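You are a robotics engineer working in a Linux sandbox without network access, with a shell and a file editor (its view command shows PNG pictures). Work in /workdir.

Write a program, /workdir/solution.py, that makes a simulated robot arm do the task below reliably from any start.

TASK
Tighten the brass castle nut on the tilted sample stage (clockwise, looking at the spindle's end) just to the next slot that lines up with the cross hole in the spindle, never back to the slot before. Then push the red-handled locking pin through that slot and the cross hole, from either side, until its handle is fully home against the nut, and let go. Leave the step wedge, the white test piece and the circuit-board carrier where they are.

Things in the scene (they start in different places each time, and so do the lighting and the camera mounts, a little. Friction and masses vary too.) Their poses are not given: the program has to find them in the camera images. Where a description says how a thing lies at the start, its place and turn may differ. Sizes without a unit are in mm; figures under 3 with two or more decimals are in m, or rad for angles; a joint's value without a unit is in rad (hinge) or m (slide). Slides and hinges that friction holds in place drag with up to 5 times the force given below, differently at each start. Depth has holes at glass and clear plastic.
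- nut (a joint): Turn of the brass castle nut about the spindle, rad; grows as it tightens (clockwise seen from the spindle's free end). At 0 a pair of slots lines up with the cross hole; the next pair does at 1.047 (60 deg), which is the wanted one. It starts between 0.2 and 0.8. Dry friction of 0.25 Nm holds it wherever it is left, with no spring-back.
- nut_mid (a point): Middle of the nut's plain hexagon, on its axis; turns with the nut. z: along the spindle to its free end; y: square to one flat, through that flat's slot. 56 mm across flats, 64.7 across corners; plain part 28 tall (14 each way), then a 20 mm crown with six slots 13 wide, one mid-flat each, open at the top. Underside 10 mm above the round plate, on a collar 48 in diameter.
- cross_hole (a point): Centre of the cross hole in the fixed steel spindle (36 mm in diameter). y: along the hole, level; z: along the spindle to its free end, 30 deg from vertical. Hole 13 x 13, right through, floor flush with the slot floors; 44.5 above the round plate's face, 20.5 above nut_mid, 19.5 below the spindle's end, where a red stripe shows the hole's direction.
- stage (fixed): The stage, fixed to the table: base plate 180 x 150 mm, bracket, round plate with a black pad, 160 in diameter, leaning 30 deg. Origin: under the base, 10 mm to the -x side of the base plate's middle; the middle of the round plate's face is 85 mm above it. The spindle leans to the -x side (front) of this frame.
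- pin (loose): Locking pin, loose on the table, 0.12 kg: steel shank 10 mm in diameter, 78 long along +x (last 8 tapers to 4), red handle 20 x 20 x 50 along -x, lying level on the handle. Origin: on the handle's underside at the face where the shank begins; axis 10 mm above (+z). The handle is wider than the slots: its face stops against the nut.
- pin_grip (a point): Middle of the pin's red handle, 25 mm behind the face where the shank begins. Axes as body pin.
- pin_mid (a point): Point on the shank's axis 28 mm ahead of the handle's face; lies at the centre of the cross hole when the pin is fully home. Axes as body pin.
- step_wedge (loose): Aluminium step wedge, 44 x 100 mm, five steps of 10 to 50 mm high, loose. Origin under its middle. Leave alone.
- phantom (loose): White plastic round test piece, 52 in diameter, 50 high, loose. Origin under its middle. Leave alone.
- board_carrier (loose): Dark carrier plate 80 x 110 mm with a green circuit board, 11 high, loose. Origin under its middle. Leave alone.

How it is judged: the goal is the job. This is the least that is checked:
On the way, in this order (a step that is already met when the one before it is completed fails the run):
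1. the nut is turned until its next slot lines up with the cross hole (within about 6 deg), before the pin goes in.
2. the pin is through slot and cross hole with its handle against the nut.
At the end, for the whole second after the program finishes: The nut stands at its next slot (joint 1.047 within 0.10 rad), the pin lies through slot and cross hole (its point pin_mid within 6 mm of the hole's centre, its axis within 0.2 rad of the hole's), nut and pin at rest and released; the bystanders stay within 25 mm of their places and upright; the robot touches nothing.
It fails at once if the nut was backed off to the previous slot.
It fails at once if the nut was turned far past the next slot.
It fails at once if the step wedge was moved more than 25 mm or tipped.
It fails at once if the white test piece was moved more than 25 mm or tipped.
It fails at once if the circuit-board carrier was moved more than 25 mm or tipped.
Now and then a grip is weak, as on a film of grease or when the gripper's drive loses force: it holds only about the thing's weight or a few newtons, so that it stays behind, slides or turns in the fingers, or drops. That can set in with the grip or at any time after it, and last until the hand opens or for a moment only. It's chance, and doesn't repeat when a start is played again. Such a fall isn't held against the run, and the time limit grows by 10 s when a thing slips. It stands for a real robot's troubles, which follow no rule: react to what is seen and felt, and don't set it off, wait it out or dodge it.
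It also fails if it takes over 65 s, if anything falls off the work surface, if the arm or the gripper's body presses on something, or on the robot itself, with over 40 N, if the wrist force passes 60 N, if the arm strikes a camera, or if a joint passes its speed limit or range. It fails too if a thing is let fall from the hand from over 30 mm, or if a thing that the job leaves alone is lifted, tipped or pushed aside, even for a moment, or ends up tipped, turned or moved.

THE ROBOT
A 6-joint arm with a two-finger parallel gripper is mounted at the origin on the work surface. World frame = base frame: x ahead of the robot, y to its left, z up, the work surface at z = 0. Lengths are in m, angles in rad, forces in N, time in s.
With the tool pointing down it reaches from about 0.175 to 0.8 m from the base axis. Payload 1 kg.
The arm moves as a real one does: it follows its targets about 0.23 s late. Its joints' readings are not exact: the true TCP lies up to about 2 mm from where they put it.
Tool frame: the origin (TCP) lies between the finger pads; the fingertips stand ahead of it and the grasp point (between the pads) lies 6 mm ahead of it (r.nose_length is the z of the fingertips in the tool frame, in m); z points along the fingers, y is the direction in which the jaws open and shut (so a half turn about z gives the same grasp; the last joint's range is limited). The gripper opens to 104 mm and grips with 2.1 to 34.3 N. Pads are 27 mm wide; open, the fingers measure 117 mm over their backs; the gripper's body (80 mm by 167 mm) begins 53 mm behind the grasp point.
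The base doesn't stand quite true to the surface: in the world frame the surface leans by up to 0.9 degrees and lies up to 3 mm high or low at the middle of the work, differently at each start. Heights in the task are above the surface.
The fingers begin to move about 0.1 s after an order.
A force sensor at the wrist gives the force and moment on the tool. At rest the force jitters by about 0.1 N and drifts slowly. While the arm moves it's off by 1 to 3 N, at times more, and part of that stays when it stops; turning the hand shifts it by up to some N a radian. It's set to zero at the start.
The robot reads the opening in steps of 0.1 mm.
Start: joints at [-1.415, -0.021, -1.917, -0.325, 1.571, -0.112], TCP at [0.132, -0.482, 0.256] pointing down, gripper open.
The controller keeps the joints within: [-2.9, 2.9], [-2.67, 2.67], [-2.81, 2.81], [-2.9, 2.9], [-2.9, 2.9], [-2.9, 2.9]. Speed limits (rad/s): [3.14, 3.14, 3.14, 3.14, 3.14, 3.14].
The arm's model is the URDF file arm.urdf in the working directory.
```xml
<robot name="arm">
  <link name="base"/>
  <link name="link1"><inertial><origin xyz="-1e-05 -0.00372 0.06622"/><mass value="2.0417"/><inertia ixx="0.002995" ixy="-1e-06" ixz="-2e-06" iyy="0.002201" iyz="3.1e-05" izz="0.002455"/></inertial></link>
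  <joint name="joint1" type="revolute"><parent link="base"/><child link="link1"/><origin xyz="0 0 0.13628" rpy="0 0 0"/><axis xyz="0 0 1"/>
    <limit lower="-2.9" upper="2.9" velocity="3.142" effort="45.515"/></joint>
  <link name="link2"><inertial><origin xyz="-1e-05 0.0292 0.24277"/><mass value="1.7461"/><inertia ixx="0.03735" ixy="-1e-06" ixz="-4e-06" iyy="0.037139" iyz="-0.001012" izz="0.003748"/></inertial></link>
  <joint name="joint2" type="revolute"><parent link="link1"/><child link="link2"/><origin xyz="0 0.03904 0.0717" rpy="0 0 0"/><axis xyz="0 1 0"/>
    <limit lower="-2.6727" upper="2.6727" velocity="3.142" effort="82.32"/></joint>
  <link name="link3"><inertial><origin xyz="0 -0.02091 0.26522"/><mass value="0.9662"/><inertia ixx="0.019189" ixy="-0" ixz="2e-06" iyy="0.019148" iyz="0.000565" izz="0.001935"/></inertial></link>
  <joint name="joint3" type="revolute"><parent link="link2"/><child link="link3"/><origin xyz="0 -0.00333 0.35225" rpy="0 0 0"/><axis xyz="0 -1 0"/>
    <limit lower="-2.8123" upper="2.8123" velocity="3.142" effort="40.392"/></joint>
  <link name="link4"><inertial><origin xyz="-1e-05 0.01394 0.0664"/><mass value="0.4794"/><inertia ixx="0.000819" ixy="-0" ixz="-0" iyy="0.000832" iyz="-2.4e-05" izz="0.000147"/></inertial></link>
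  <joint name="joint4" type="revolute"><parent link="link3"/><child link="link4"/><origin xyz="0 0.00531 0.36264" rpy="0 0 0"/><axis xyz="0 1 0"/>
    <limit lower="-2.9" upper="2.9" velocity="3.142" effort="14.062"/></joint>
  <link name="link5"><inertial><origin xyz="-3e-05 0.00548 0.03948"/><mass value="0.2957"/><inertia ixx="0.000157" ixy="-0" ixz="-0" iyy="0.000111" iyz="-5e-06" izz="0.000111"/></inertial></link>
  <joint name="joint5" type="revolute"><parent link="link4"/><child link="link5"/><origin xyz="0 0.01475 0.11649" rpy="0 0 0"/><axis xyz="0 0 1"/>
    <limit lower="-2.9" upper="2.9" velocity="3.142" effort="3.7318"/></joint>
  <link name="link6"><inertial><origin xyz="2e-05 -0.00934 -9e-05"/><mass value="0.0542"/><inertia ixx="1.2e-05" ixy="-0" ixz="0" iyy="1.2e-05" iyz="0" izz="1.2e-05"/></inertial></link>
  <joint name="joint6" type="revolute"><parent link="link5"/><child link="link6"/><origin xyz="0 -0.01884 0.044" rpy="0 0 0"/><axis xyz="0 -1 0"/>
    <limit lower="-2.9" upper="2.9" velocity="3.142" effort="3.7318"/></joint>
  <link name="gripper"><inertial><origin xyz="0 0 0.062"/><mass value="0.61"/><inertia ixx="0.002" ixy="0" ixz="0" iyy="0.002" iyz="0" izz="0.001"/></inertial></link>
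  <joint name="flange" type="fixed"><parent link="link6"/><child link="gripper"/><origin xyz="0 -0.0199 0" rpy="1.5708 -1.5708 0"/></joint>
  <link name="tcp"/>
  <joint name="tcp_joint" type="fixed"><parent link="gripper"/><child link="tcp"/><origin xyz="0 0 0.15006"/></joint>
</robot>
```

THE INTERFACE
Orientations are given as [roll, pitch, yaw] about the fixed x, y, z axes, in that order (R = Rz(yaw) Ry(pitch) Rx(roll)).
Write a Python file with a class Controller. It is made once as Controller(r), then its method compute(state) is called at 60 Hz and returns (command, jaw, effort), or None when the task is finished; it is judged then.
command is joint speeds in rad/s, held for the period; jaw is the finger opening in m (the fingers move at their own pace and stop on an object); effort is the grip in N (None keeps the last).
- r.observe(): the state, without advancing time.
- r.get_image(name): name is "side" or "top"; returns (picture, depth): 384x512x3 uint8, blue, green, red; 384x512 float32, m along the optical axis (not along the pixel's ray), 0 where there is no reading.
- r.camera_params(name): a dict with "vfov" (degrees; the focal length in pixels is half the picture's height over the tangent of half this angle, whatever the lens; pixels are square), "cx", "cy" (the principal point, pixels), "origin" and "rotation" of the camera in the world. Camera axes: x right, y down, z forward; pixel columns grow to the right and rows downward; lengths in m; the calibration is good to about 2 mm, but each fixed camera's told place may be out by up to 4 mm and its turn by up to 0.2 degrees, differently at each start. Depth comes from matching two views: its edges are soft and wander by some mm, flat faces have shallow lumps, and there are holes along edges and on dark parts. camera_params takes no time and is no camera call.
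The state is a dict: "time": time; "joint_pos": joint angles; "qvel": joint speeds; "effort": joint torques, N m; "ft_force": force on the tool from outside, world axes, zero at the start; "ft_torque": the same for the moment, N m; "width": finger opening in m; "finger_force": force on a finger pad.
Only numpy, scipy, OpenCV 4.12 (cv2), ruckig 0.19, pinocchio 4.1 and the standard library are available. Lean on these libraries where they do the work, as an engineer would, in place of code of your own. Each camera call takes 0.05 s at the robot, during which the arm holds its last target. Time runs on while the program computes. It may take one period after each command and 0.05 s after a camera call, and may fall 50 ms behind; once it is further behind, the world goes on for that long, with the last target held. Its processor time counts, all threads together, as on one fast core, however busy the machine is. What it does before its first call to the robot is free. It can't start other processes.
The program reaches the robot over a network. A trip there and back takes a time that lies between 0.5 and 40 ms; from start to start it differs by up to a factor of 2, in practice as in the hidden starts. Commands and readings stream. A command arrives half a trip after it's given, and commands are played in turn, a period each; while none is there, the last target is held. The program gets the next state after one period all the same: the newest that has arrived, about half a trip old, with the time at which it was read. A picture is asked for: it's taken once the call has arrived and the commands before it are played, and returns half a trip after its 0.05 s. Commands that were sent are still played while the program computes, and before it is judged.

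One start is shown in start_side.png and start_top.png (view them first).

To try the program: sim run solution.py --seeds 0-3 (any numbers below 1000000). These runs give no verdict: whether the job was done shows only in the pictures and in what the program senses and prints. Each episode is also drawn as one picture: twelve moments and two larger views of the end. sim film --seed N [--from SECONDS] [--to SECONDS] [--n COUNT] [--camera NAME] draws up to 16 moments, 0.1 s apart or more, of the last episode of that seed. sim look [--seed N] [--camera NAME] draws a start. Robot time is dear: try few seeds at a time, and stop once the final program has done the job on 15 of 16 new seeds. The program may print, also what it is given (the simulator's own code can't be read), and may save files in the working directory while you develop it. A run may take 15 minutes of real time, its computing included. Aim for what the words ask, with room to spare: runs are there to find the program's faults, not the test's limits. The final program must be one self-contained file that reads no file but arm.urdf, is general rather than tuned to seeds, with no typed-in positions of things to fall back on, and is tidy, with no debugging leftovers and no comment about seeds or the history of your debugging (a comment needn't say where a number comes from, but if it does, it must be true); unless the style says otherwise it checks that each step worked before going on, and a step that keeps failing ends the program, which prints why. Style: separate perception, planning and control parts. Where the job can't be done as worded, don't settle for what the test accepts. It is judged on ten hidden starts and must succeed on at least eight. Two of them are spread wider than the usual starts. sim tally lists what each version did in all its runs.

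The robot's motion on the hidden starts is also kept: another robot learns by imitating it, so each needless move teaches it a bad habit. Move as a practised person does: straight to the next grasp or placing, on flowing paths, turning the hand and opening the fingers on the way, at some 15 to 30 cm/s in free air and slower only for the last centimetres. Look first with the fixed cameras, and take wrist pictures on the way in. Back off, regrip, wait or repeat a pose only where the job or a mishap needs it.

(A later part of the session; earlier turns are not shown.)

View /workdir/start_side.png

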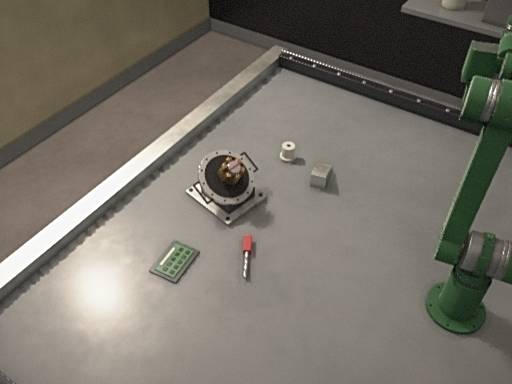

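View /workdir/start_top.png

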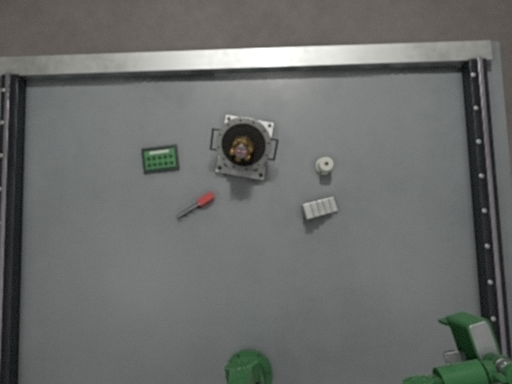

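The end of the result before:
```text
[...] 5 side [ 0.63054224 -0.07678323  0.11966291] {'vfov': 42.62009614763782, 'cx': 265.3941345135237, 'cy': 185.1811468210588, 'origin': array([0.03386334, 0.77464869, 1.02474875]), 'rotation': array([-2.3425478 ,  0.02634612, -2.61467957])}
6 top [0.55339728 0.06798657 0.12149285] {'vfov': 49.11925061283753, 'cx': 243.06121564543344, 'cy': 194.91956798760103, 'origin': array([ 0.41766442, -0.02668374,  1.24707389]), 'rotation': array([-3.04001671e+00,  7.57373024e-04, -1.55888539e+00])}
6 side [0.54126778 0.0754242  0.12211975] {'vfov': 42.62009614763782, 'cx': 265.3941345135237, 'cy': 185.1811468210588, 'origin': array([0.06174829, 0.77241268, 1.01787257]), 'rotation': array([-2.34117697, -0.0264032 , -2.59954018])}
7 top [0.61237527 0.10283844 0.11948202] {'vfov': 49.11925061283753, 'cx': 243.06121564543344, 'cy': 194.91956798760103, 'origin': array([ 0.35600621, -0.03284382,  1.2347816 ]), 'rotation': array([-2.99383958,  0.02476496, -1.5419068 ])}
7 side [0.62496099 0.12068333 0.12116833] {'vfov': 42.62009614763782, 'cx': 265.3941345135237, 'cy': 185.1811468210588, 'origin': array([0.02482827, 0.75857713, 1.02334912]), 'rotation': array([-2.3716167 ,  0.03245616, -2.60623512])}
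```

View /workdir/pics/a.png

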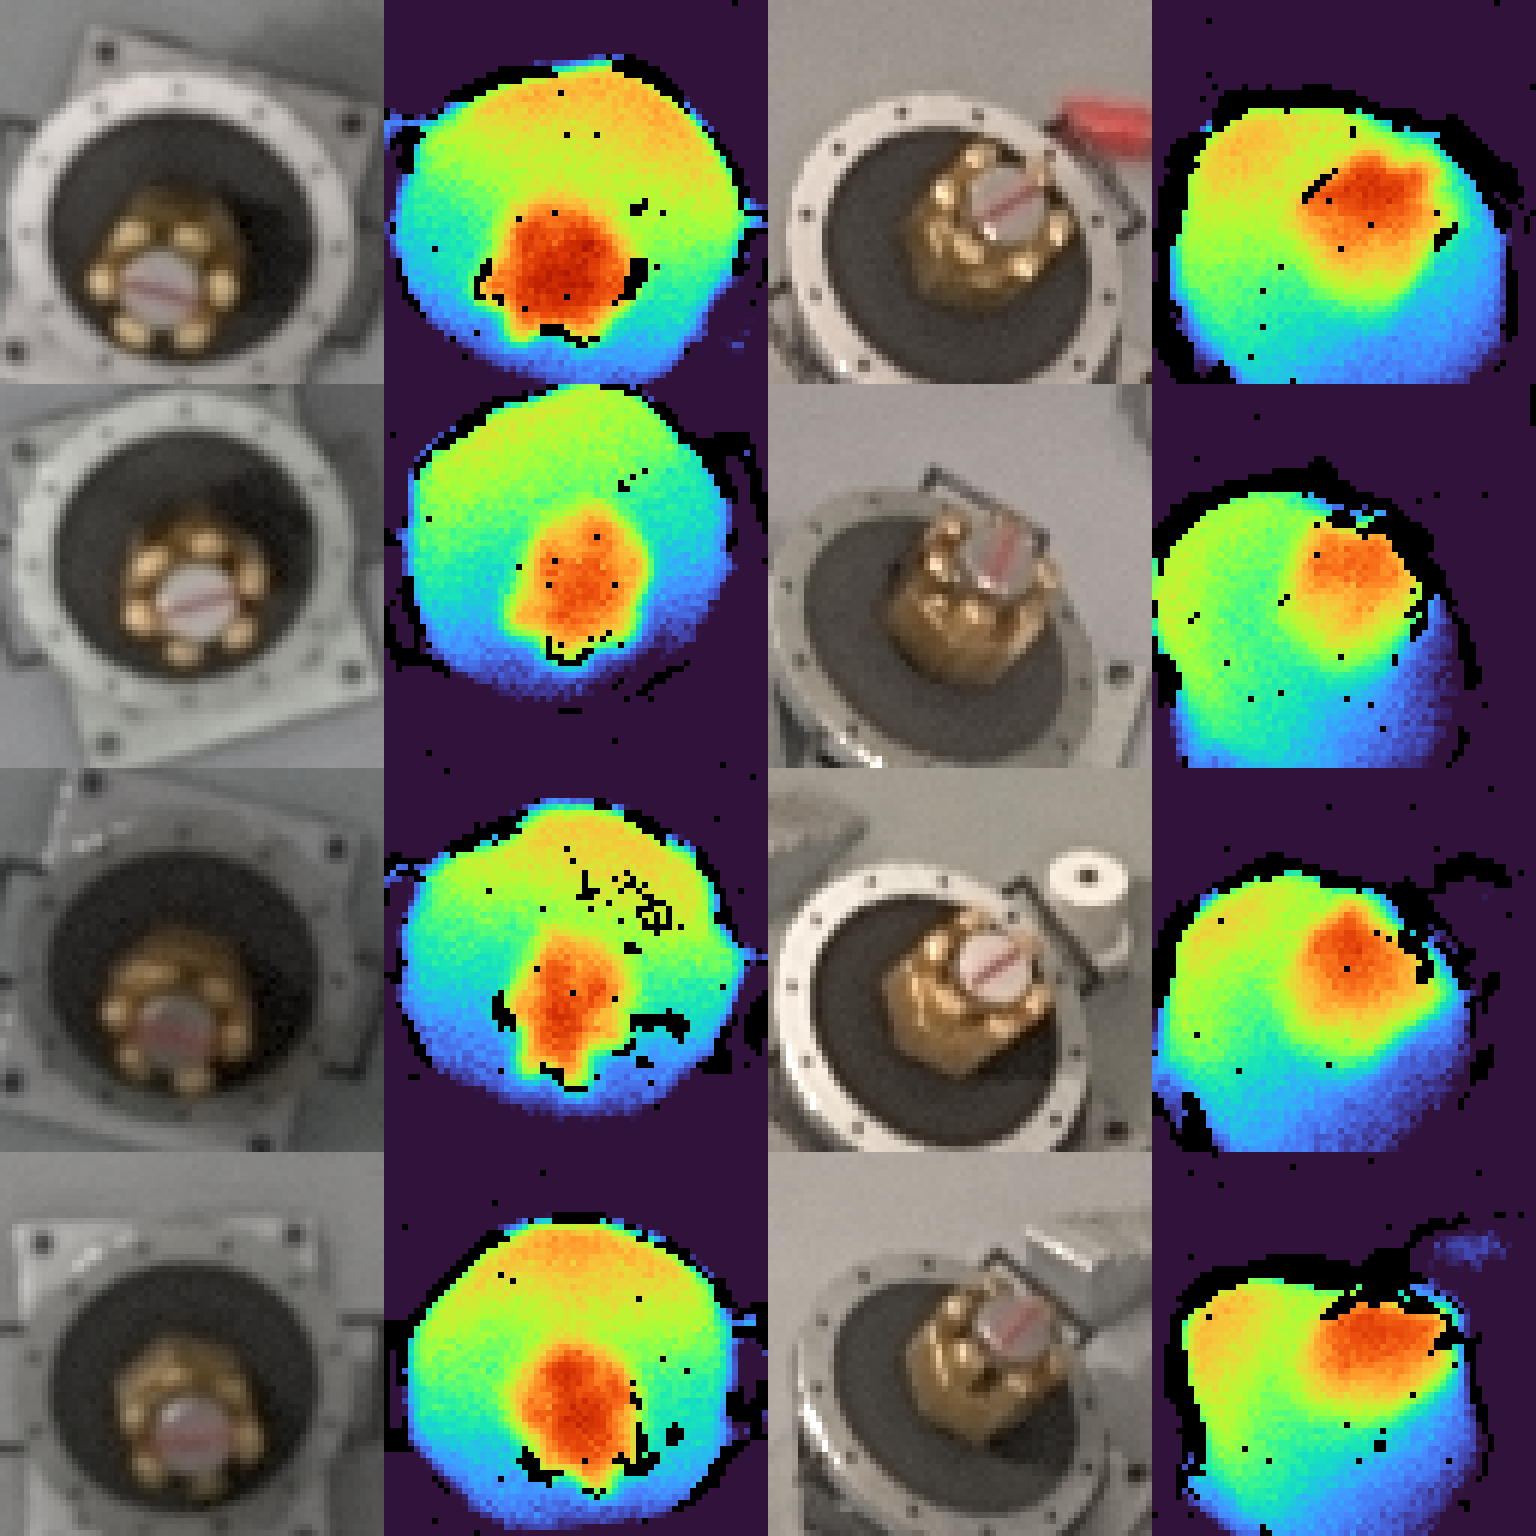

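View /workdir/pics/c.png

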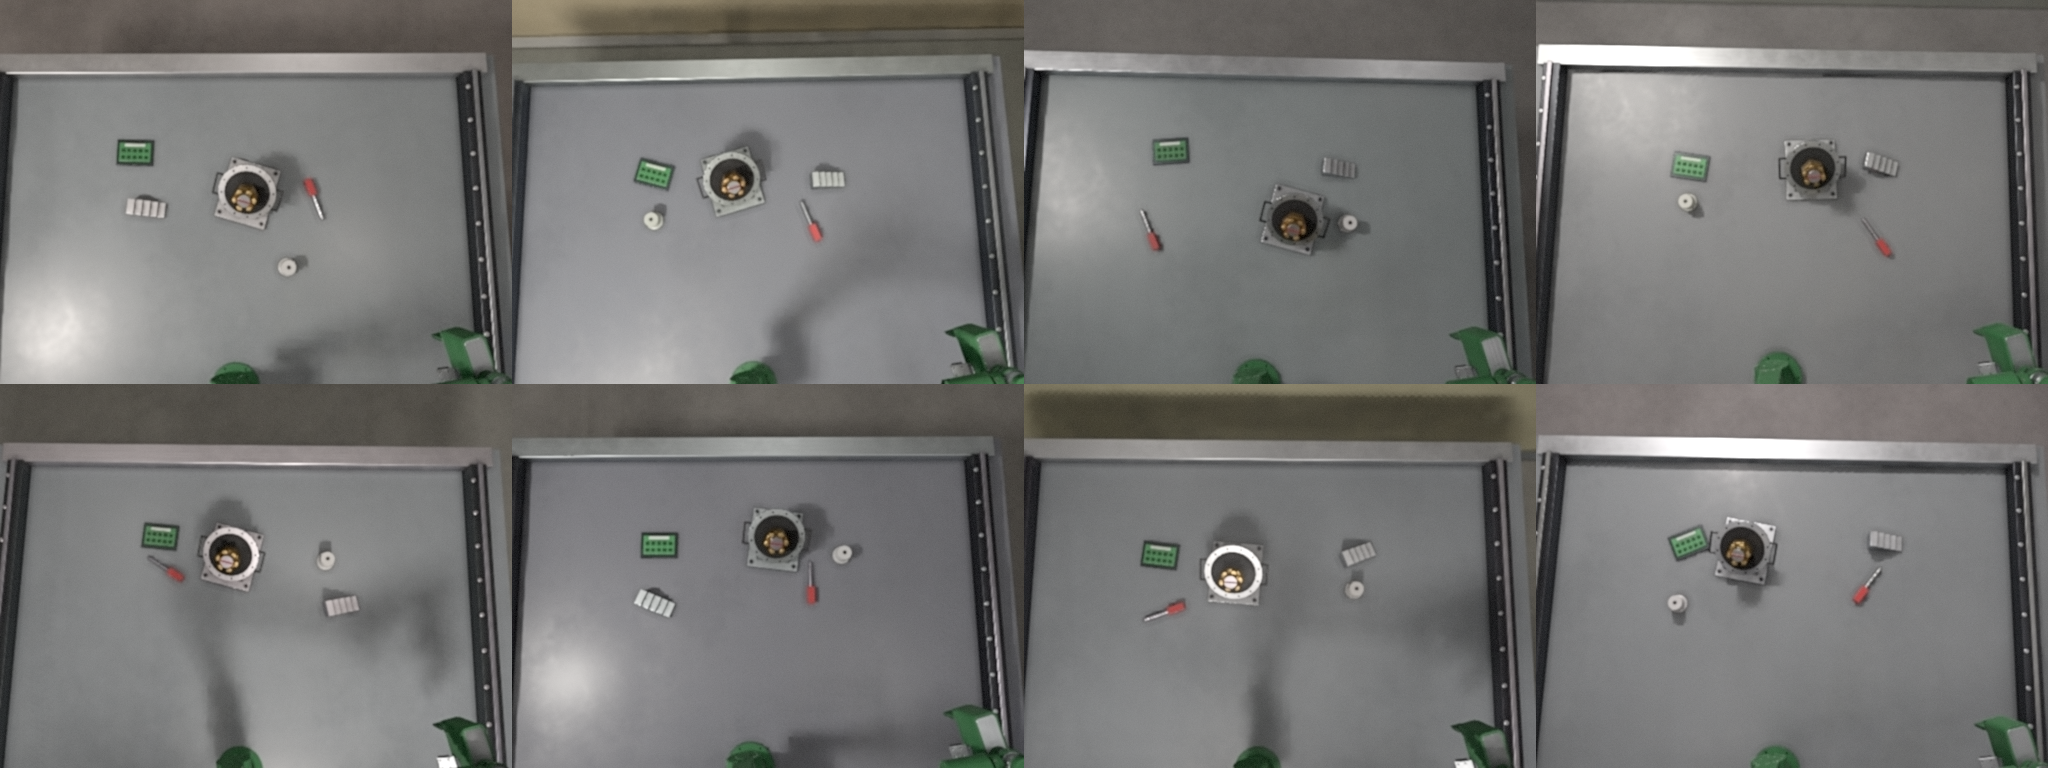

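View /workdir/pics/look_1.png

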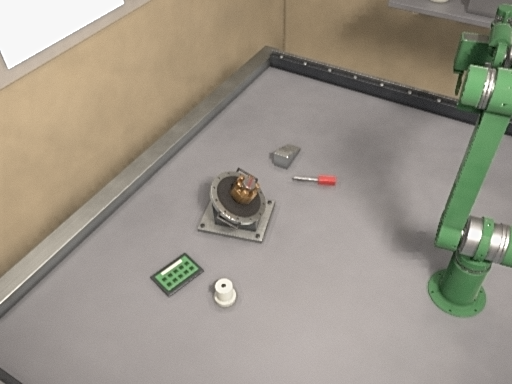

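```bash
cd /workdir; cat > dev/plane.py <<'E'
import pickle,numpy as np,cv2,sys
from scipy.spatial.transform import Rotation as Ro
def cloud(p,d):
    f=192/np.tan(np.radians(p['vfov'])/2);R=Ro.from_euler('xyz',p['rotation']).as_matrix()
    v,u=np.mgrid[:384,:512]
    return np.stack([(u-p['cx'])/f*d,(v-p['cy'])/f*d,d],-1)@R.T+p['origin']
rows=[]
for s in range(8):
    D=pickle.load(open(f'dev/s{s}.pkl','rb'));row=[]
    for n in('top','side'):
      for k in (0,3):
        im,d=D[n][k];P=cloud(D[n+'_p'],d)
        m=(abs(P[...,2])<0.025)&(P[...,0]>.15)&(P[...,0]<.75)&(abs(P[...,1])<.45)&(d>0)
        A=np.dstack([P[...,0]-.5,P[...,1],np.ones_like(d)])
        for it in range(4):
            c=np.linalg.lstsq(A[m],P[m][:,2],rcond=None)[0];r=P[...,2]-A@c;m&=abs(r)<.007
        if k==0: print(s,n,np.degrees(c[:2]).round(2),(c[2]*1e3).round(1),(r[m].std()*1e3).round(2),'imgnoise',(D[n][0][0].astype(float)-D[n][1][0])[m].std()/1.41,'dnoise',(D[n][0][1]-D[n][1][1])[m&(D[n][1][1]>0)].std()/1.41)
        z=cv2.applyColorMap(np.clip(r/.02*255+128,0,255).astype('u1'),cv2.COLORMAP_TURBO);z[d==0]=0
        row.append(z)
    rows.append(np.hstack(row))
cv2.imwrite('pics/a.png',np.vstack(rows[:3]))
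E
python3 dev/plane.py
```

View /workdir/pics/a.png

```text
0 top [0.03 0.56] 4.4 2.86 imgnoise 1.242762862089243 dnoise 0.0025819426
0 side [-0.04  0.65] -0.8 2.88 imgnoise 1.6562739252484477 dnoise 0.0031626783
1 top [-0.76  0.17] -8.6 2.96 imgnoise 1.24974579280717 dnoise 0.0026670408
1 side [-0.71 -0.04] -7.9 2.92 imgnoise 1.6525635465359454 dnoise 0.0033956973
2 top [0.29 0.59] -1.3 2.91 imgnoise 1.4325080570096826 dnoise 0.0026608012
2 side [0.44 0.69] -5.5 2.96 imgnoise 1.6565577990226754 dnoise 0.0033463924
3 top [0.89 0.1 ] 1.4 2.92 imgnoise 1.2911216069768794 dnoise 0.0027183392
3 side [1.05 0.08] -1.7 2.97 imgnoise 1.6317411910040136 dnoise 0.0033516737
4 top [-0.57 -0.17] 7.4 2.94 imgnoise 1.3194804033222993 dnoise 0.0026968229
4 side [-0.53 -0.03] -5.9 2.95 imgnoise 1.69515338454597 dnoise 0.0032793758
5 top [0.01 0.77] -4.8 2.89 imgnoise 1.3842109287734061 dnoise 0.0026772337
5 side [0.09 0.83] -2.4 2.93 imgnoise 1.6414785682820325 dnoise 0.0031977368
6 top [-0.51 -0.01] 0.7 2.93 imgnoise 1.4123537420643801 dnoise 0.002671095
6 side [-0.35  0.13] -3.8 2.94 imgnoise 1.6766401832207731 dnoise 0.0032530036
7 top [0.64 0.64] -2.9 2.9 imgnoise 1.3317396767816754 dnoise 0.0026497
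7 side [0.47 0.71] 6.0 2.94 imgnoise 1.6673832390503276 dnoise 0.0031716104
```

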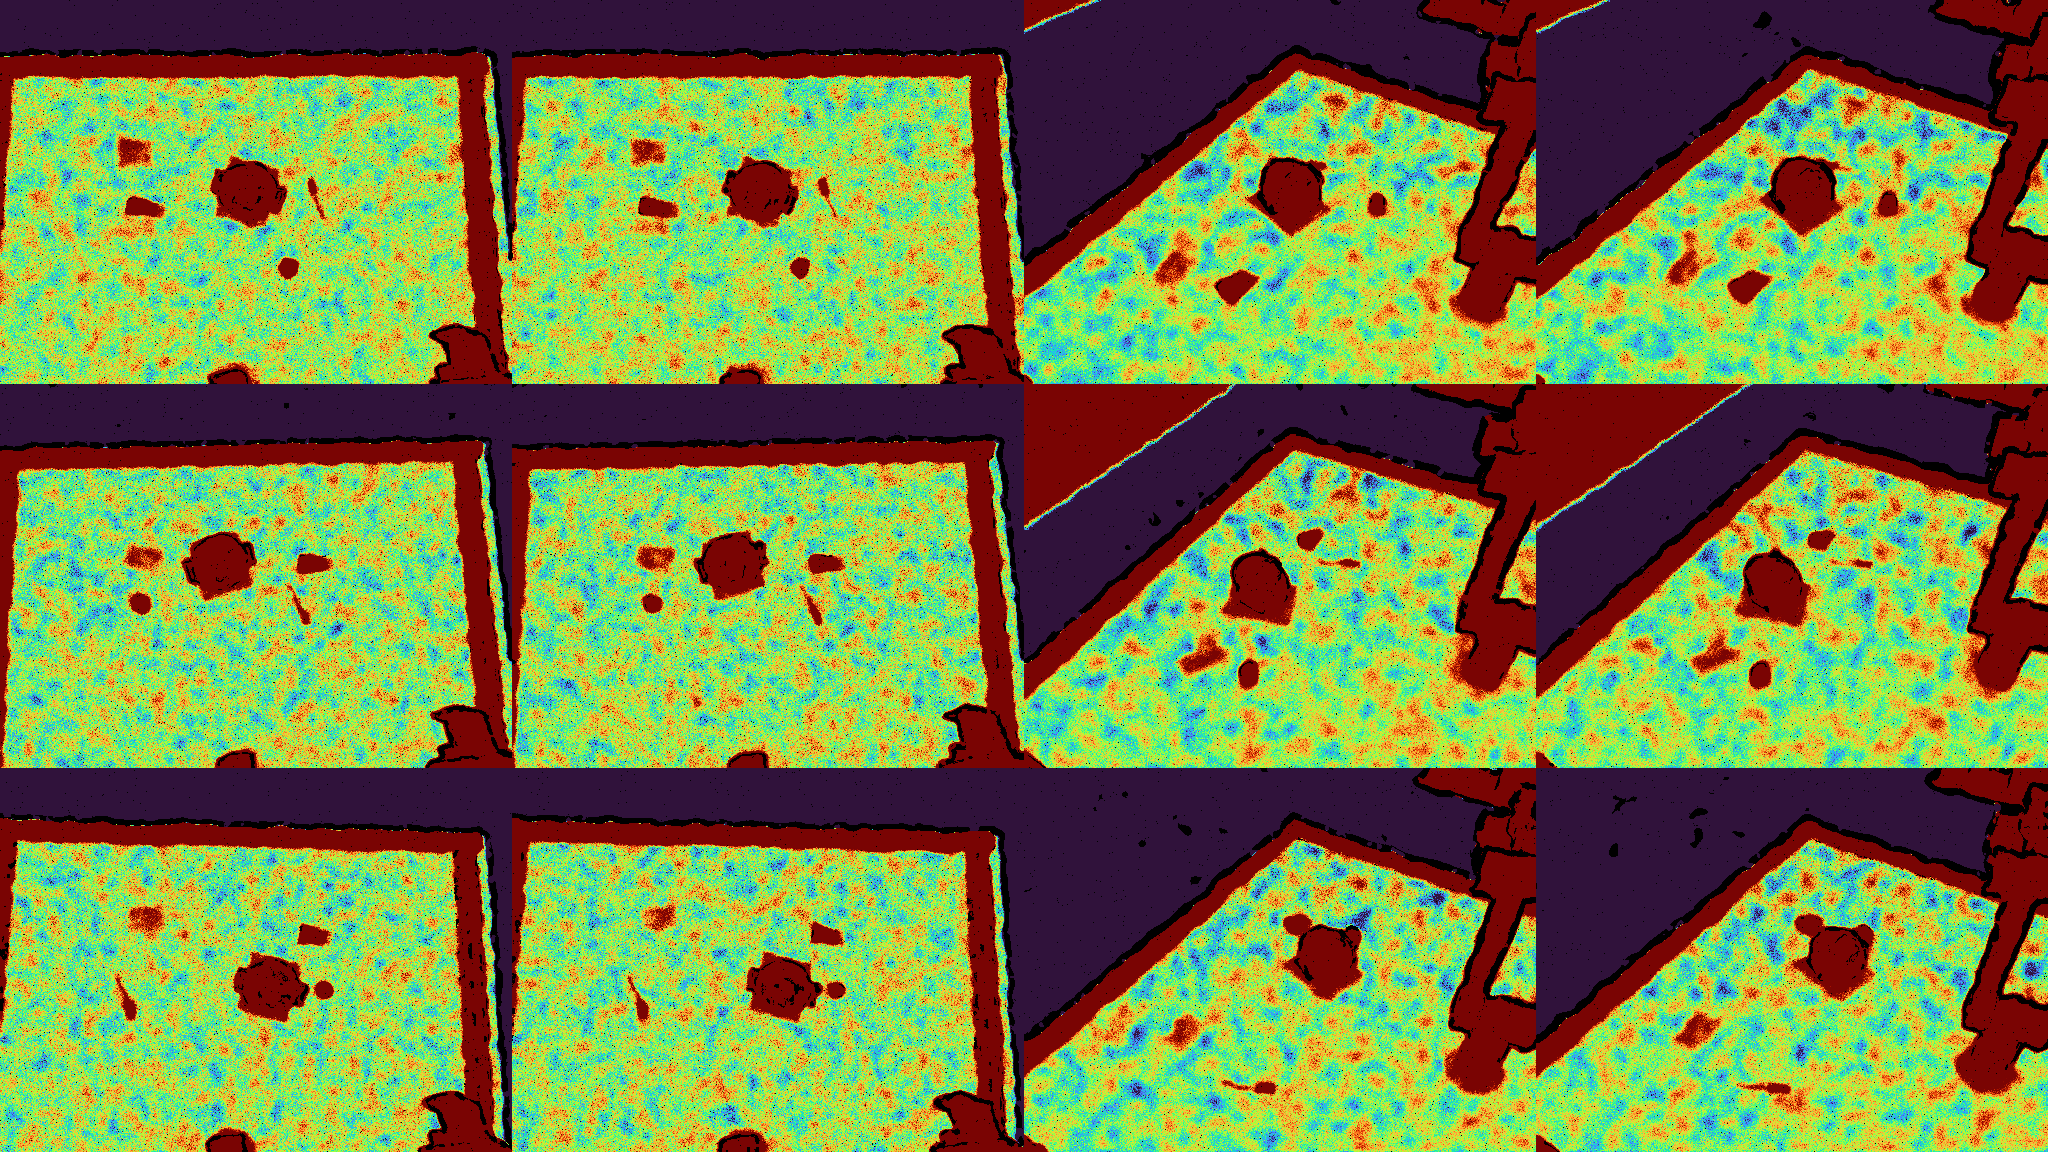

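```bash
cd /workdir; cat > dev/fit0.py <<'E'
import pickle,numpy as np,cv2,sys
from scipy.spatial.transform import Rotation as Ro
from scipy.optimize import least_squares
from scipy.ndimage import map_coordinates as mc
class Cam:
    def __init__(s,p,fr):
        s.f=192/np.tan(np.radians(p['vfov'])/2);s.R=Ro.from_euler('xyz',p['rotation']).as_matrix();s.o=p['origin'];s.c=np.array([p['cx'],p['cy']])
        s.im=np.mean([f[0] for f in fr],0).astype('f4');d=fr[0][1];s.d=d
        v,u=np.mgrid[:384,:512]
        s.P=np.stack([(u-p['cx'])/s.f*d,(v-p['cy'])/s.f*d,d],-1)@s.R.T+s.o
    def proj(s,X):
        c=(X-s.o)@s.R;return c[...,:2]/c[...,2:]*s.f+s.c
    def samp(s,X,im=None,o=cv2.INTER_CUBIC):
        uv=s.proj(X).astype('f4');return cv2.remap(s.im if im is None else im,uv[...,0],uv[...,1],o)
def plane(c):
    P=c.P;m=(abs(P[...,2])<0.025)&(P[...,0]>.15)&(P[...,0]<.75)&(abs(P[...,1])<.45)&(c.d>0)
    A=np.dstack([P[...,0]-.5,P[...,1],np.ones_like(c.d)])
    for it in range(4):
        k=np.linalg.lstsq(A[m],P[m][:,2],rcond=None)[0];r=P[...,2]-A@k;m&=abs(r)<.007
    return k
out=[]
for s in range(8):
    D=pickle.load(open(f'dev/s{s}.pkl','rb'));C=[Cam(D[n+'_p'],D[n]) for n in('top','side')]
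    k=np.mean([plane(c) for c in C],0);T=Ro.from_rotvec([k[1],-k[0],0]).as_matrix()
    fr=lambda yaw:T@Ro.from_euler('yz',[-np.pi/6,yaw]).as_matrix()
    row=[]
    for c in C:
        P=c.P;m=(P[...,2]>.04)&(P[...,2]<.2)&(P[...,0]>.25)&(P[...,0]<.75)&(abs(P[...,1])<.3)&(c.d>0)
        m2=m&(P[...,2]>.11);ce=np.median(P[m2],0);m&=np.linalg.norm(P-ce,axis=-1)<.1
        Q=P[m];Q0=Q
        def res(x): return (Q0-[x[0],x[1],.085])@fr(x[2])[:,2]-x[3]
        x=least_squares(res,[ce[0],ce[1],0,0],loss='cauchy',f_scale=.003).x;yaw=x[2]
        b=m&(c.im[...,2]>1.5*c.im[...,0]);b=np.median(P[b],0)-fr(yaw)[:,2]*.04
        x=np.array([b[0],b[1],yaw,.062]);g=np.log(c.im.mean(-1))
        a=np.linspace(0,2*np.pi,90,endpoint=False);dirs=np.c_[np.cos(a),np.sin(a),0*a]
        z=.085+k[0]*(x[0]-.5)+k[1]*x[1]
        for w in(.016,.008,.005,.005):
            rr=x[3]+np.linspace(-w,w,41);X=np.array([x[0],x[1],z])+(dirs[:,None]*rr[:,None])@fr(x[2]).T
            I=c.samp(X,c.im.mean(-1));G=np.gradient(I,axis=1);j=G.argmax(1);E=c.proj(X[np.arange(90),j])
            ray=np.c_[(E-c.c)/c.f,np.ones(90)]@c.R.T
            def res(x):
                n=fr(x[2])[:,2];p=np.array([x[0],x[1],z]);t=((p-c.o)@n)/(ray@n)
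                return np.linalg.norm(c.o+ray*t[:,None]-p,axis=1)-x[3]
            r=least_squares(res,x,loss='cauchy',f_scale=.0005);x=r.x
        print(s,(x*[1e3,1e3,57.3,1e3]).round(2),round(yaw*57.3,1),np.median(abs(r.fun))*1e3)
        p=np.array([x[0],x[1],z]);u=np.linspace(.12,-.12,480);U,V=np.meshgrid(u,u,indexing='ij')
        G=np.dstack([U,V,0*U])
        row+=[c.samp(p+G@fr(x[2]).T), c.samp(p+(G+[0,0,-.085+.01])@(T@Ro.from_euler('z',x[2]).as_matrix()).T), c.samp(p+(G*.4+[0,0,.06])@fr(x[2]).T)]
    out.append(np.hstack(row))
out=np.array(out)
cv2.imwrite('pics/a.png',np.clip(np.vstack([np.hstack([o[:,:1440]]) for o in (out.mean(0),out[1],out[6])])*1.2,0,255))
cv2.imwrite('pics/b.png',np.clip(np.vstack([np.hstack([o[:,1440:]]) for o in (out.mean(0),out[1],out[6])])*1.2,0,255))
E
python3 dev/fit0.py
```

View /workdir/pics/a.png

View /workdir/pics/b.png

```text
0 [537.92 -32.61 -15.02  62.5 ] -17.5 0.4735404031922033
0 [530.85 -32.14 -18.25  63.15] -22.4 0.33711757552673527
1 [575.88  55.67  13.61  62.31] 16.5 0.6975612099143907
1 [576.44  49.93  15.36  63.6 ] 17.0 0.5607054543423085
2 [462.92 -98.18 -11.29  63.78] -12.2 0.724764270075777
2 [464.41 -92.95 -16.51  62.83] -13.9 0.44468801339898195
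3 [587.41 -87.04   3.72  62.91] 2.4 0.580878059899776
3 [586.04 -84.35   2.64  63.48] -1.7 0.5595327881796273
4 [605.    35.18 -18.58  61.92] -15.2 0.5350451509000369
4 [607.17  37.18 -15.11  62.52] -19.2 0.2690630248237541
5 [639.6  -80.81  -7.79  62.7 ] -9.6 0.6164238340624455
5 [640.66 -79.42  -9.2   62.56] -8.6 0.515229360635628
6 [552.26  71.07  -3.52  61.71] -3.5 0.5624435706163728
6 [556.95  69.76  -4.12  63.74] -4.6 0.27277225838935604
7 [609.91 107.42  -6.93  62.53] -8.5 0.5430308924136638
7 [613.46 109.72 -10.33  63.43] -12.0 0.3837688544724091
[ WARN:0@1.841] global loadsave.cpp:1063 imwrite_ Unsupported depth image for selected encoder is fallbacked to CV_8U.
```

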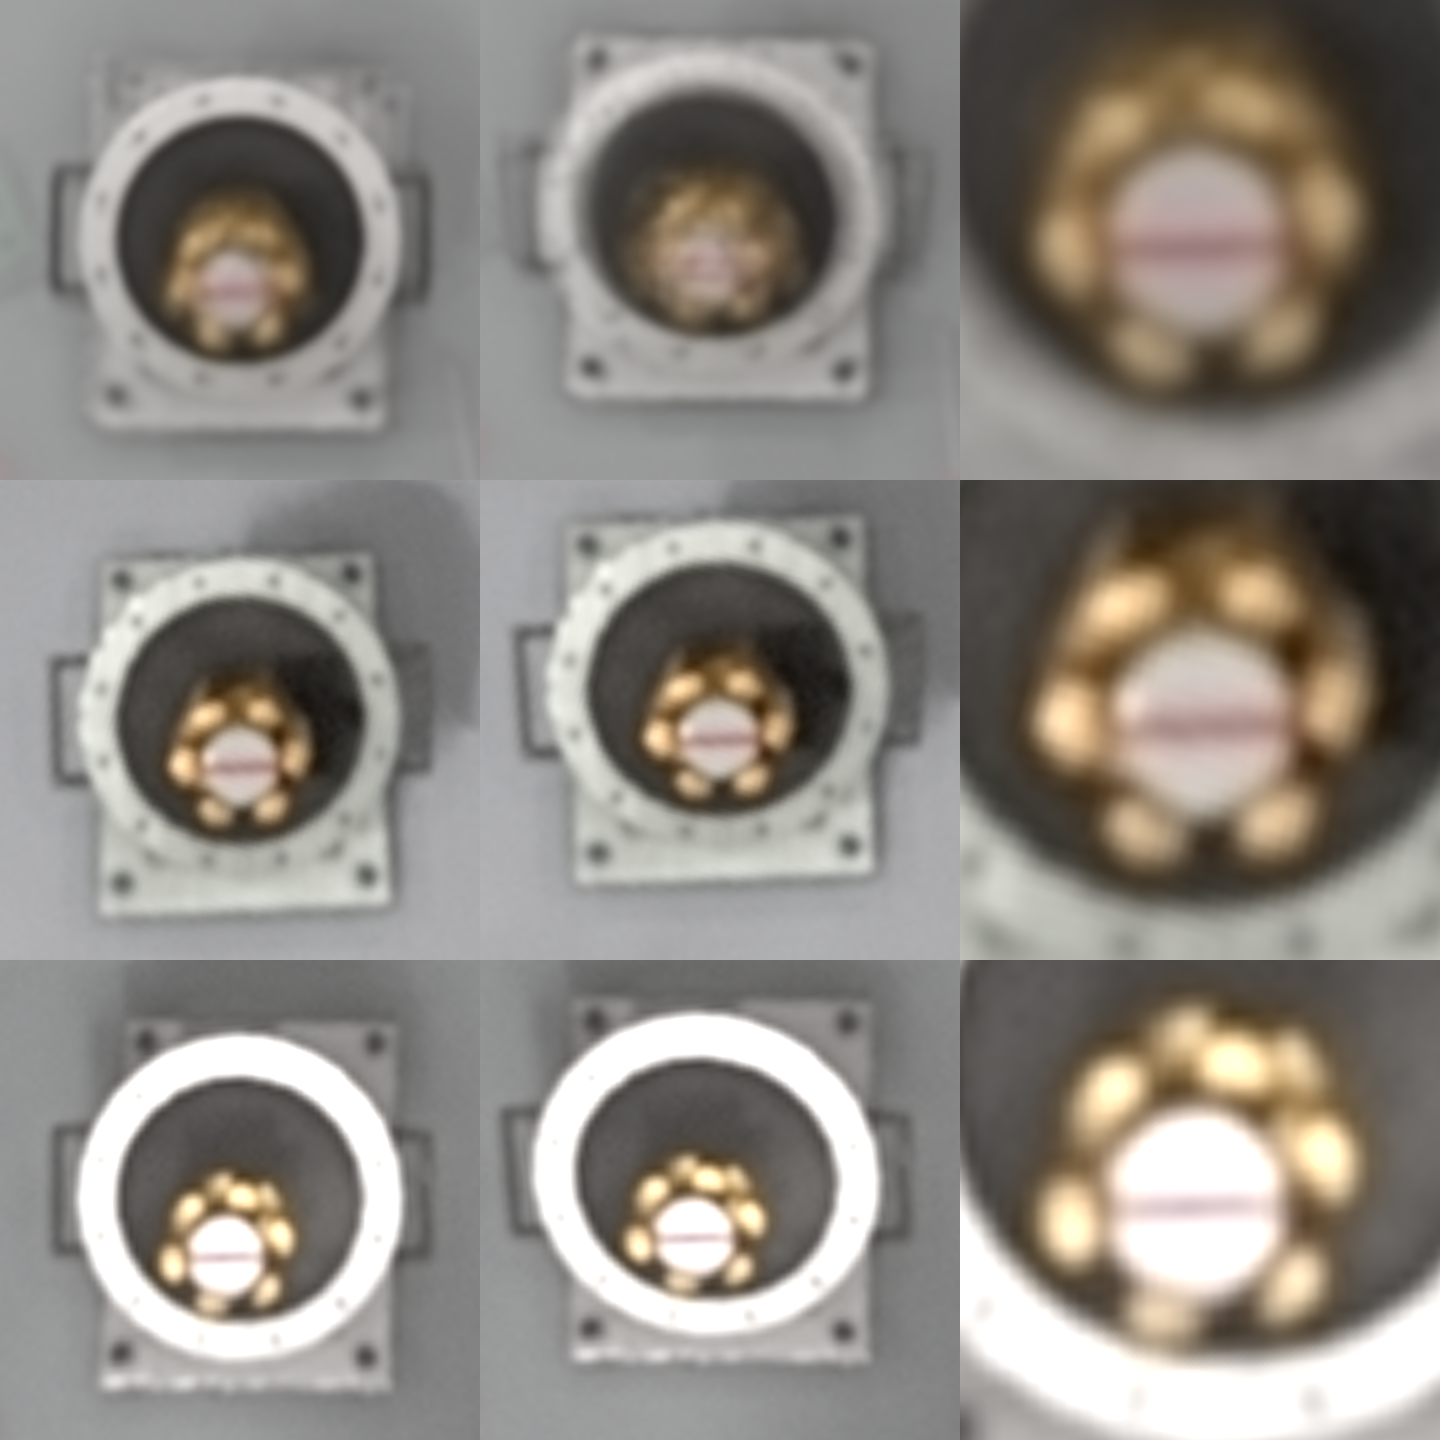

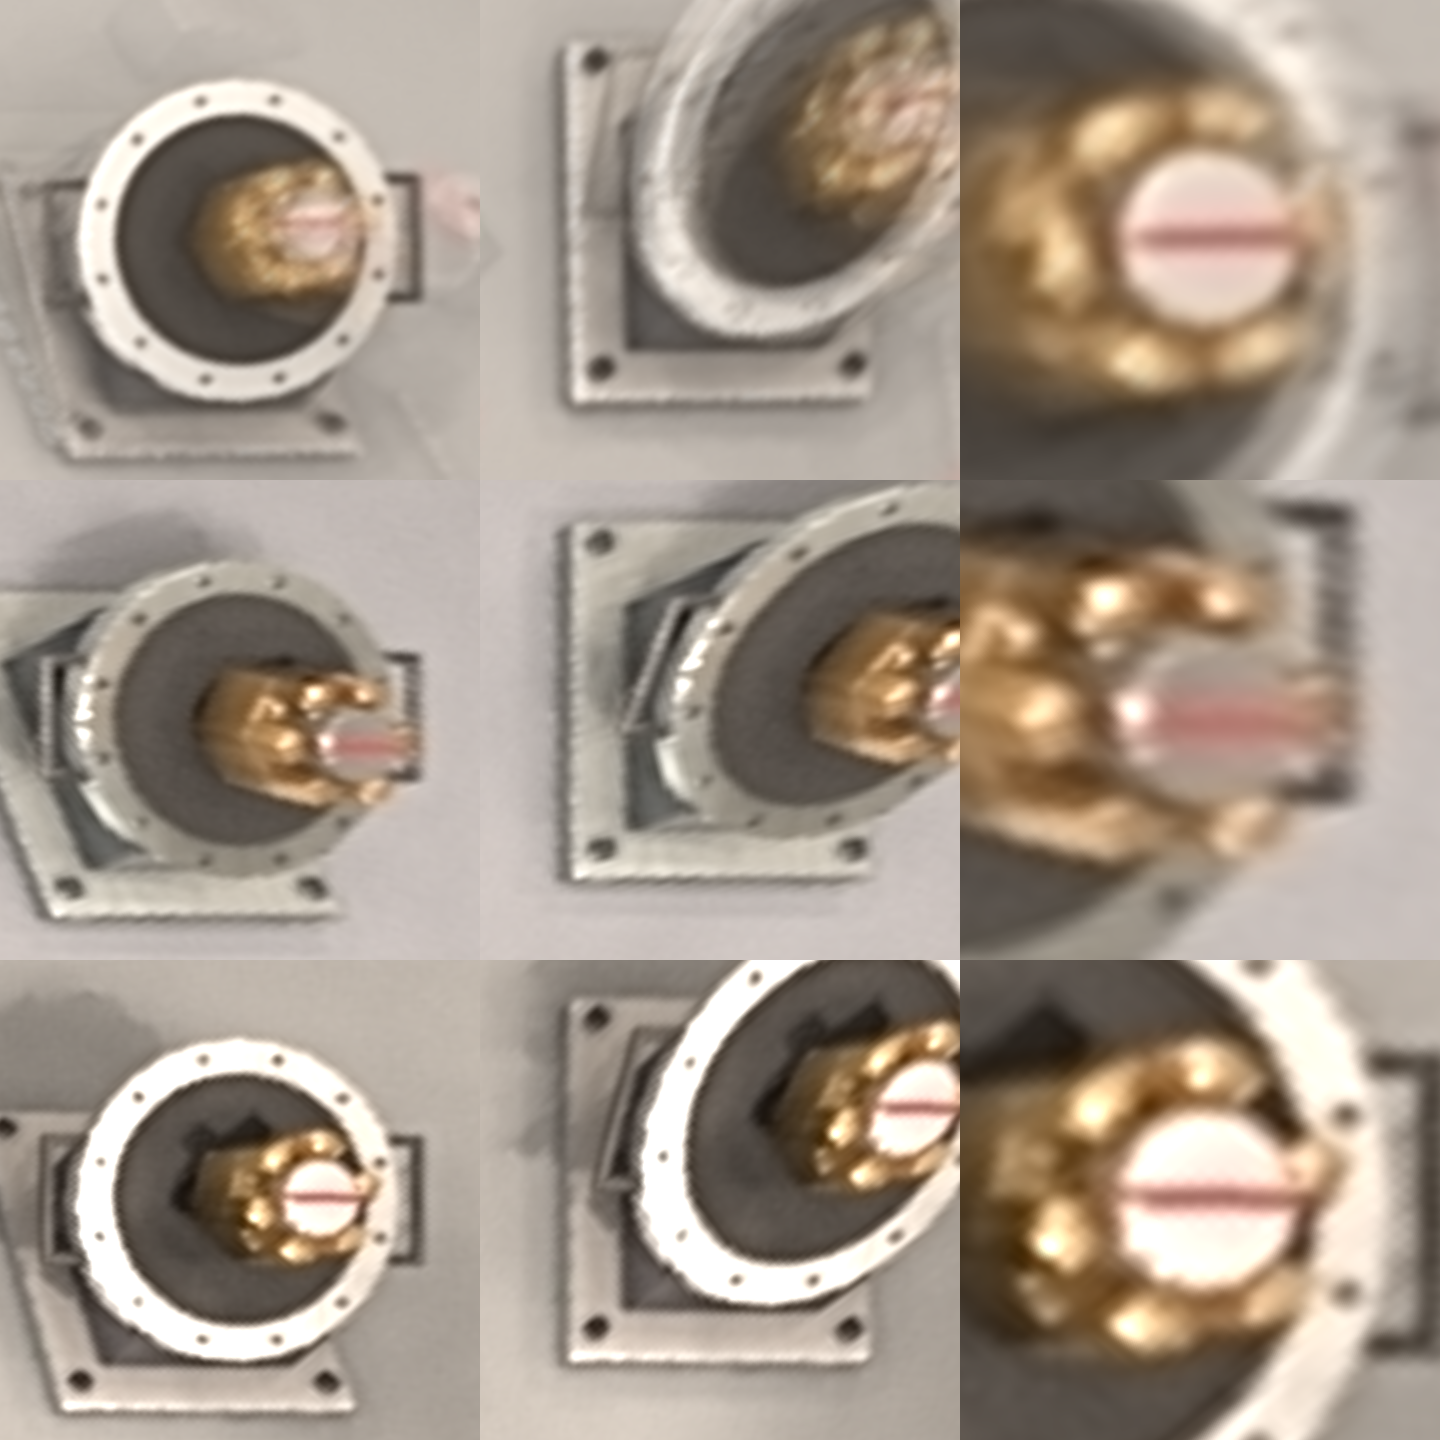

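```bash
cd /workdir; cat > dev/lens.py <<'E'
import pickle,numpy as np,cv2
for s in (0,1,3,5,6):
    D=pickle.load(open(f'dev/s{s}.pkl','rb'));g=np.mean([f[0] for f in D['top']],0).mean(-1)
    G=np.gradient(cv2.GaussianBlur(g,(0,0),1),axis=0);us=np.arange(20,470,5);vs=[]
    for u in us:
        c=G[35:85,u-2:u+3].mean(1);j=c.argmax();vs.append(35+j+.5*(c[j-1]-c[j+1])/(c[j-1]-2*c[j]+c[j+1]))
    vs=np.array(vs);x=(us-243)/240;m=np.ones(len(x),bool)
    for t in(3,1,.5): p=np.polyfit(x[m],vs[m],2);m=abs(np.polyval(p,x)-vs)<t
    print(p,m.mean())
E
python3 dev/lens.py
cat > dev/pins.py <<'E'
import pickle,numpy as np,cv2
rows=[]
for n in('top','side'):
  row=[]
  for s in range(8):
    D=pickle.load(open(f'dev/s{s}.pkl','rb'));im=D[n][0][0];f=im.astype('f4')
    red=(f[...,2]-np.maximum(f[...,0],f[...,1]))/(f[...,2]+10)
    k,l,st,c=cv2.connectedComponentsWithStats((red>.4).astype('u1'));j=1+st[1:,4].argmax();u,v=c[j].astype(int)
    print(n,s,st[1:,4],im[l==j].mean(0))
    row.append(cv2.resize(im[v-45:v+45,u-45:u+45],None,fx=5,fy=5,interpolation=cv2.INTER_NEAREST))
  rows+=[np.hstack(row[:4]),np.hstack(row[4:])]
cv2.imwrite('pics/a.png',np.vstack(rows))
E
python3 dev/pins.py
```

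View /workdir/pics/a.png

```text
[11.92364224 -9.83925853 53.70598408] 0.17777777777777778
[-0.11982492 -4.380315   58.42176607] 0.7666666666666667
[16.38716818 26.54750629 54.97927255] 0.28888888888888886
[14.42578757 -8.36739027 52.48223639] 0.14444444444444443
[-0.11002561  2.00228207 55.9660518 ] 1.0
top 0 [97] [ 75.43298969  77.26804124 159.62886598]
top 1 [90] [100.05555556 102.75555556 196.54444444]
top 2 [68] [ 75.86764706  77.36764706 142.39705882]
top 3 [98] [ 72.85714286  74.85714286 153.69387755]
top 4 [85] [ 67.34117647  68.82352941 141.57647059]
top 5 [104] [ 72.95192308  73.58653846 151.97115385]
top 6 [83] [ 79.44578313  80.84337349 160.24096386]
top 7 [104] [ 78.95192308  79.85576923 168.14423077]
side 0 [102] [ 76.85294118  82.03921569 169.2745098 ]
side 1 [124] [ 90.50806452  95.05645161 200.31451613]
side 2 [  1 201] [ 81.12437811  88.64179104 186.25373134]
side 3 [110] [ 75.7         80.69090909 168.36363636]
side 4 [146] [ 76.21917808  81.30136986 160.8630137 ]
side 5 [120] [ 89.          93.1        199.10833333]
side 6 [  1 157] [ 93.42038217 100.33121019 204.91719745]
side 7 [71] [ 97.88732394 103.57746479 195.33802817]
```

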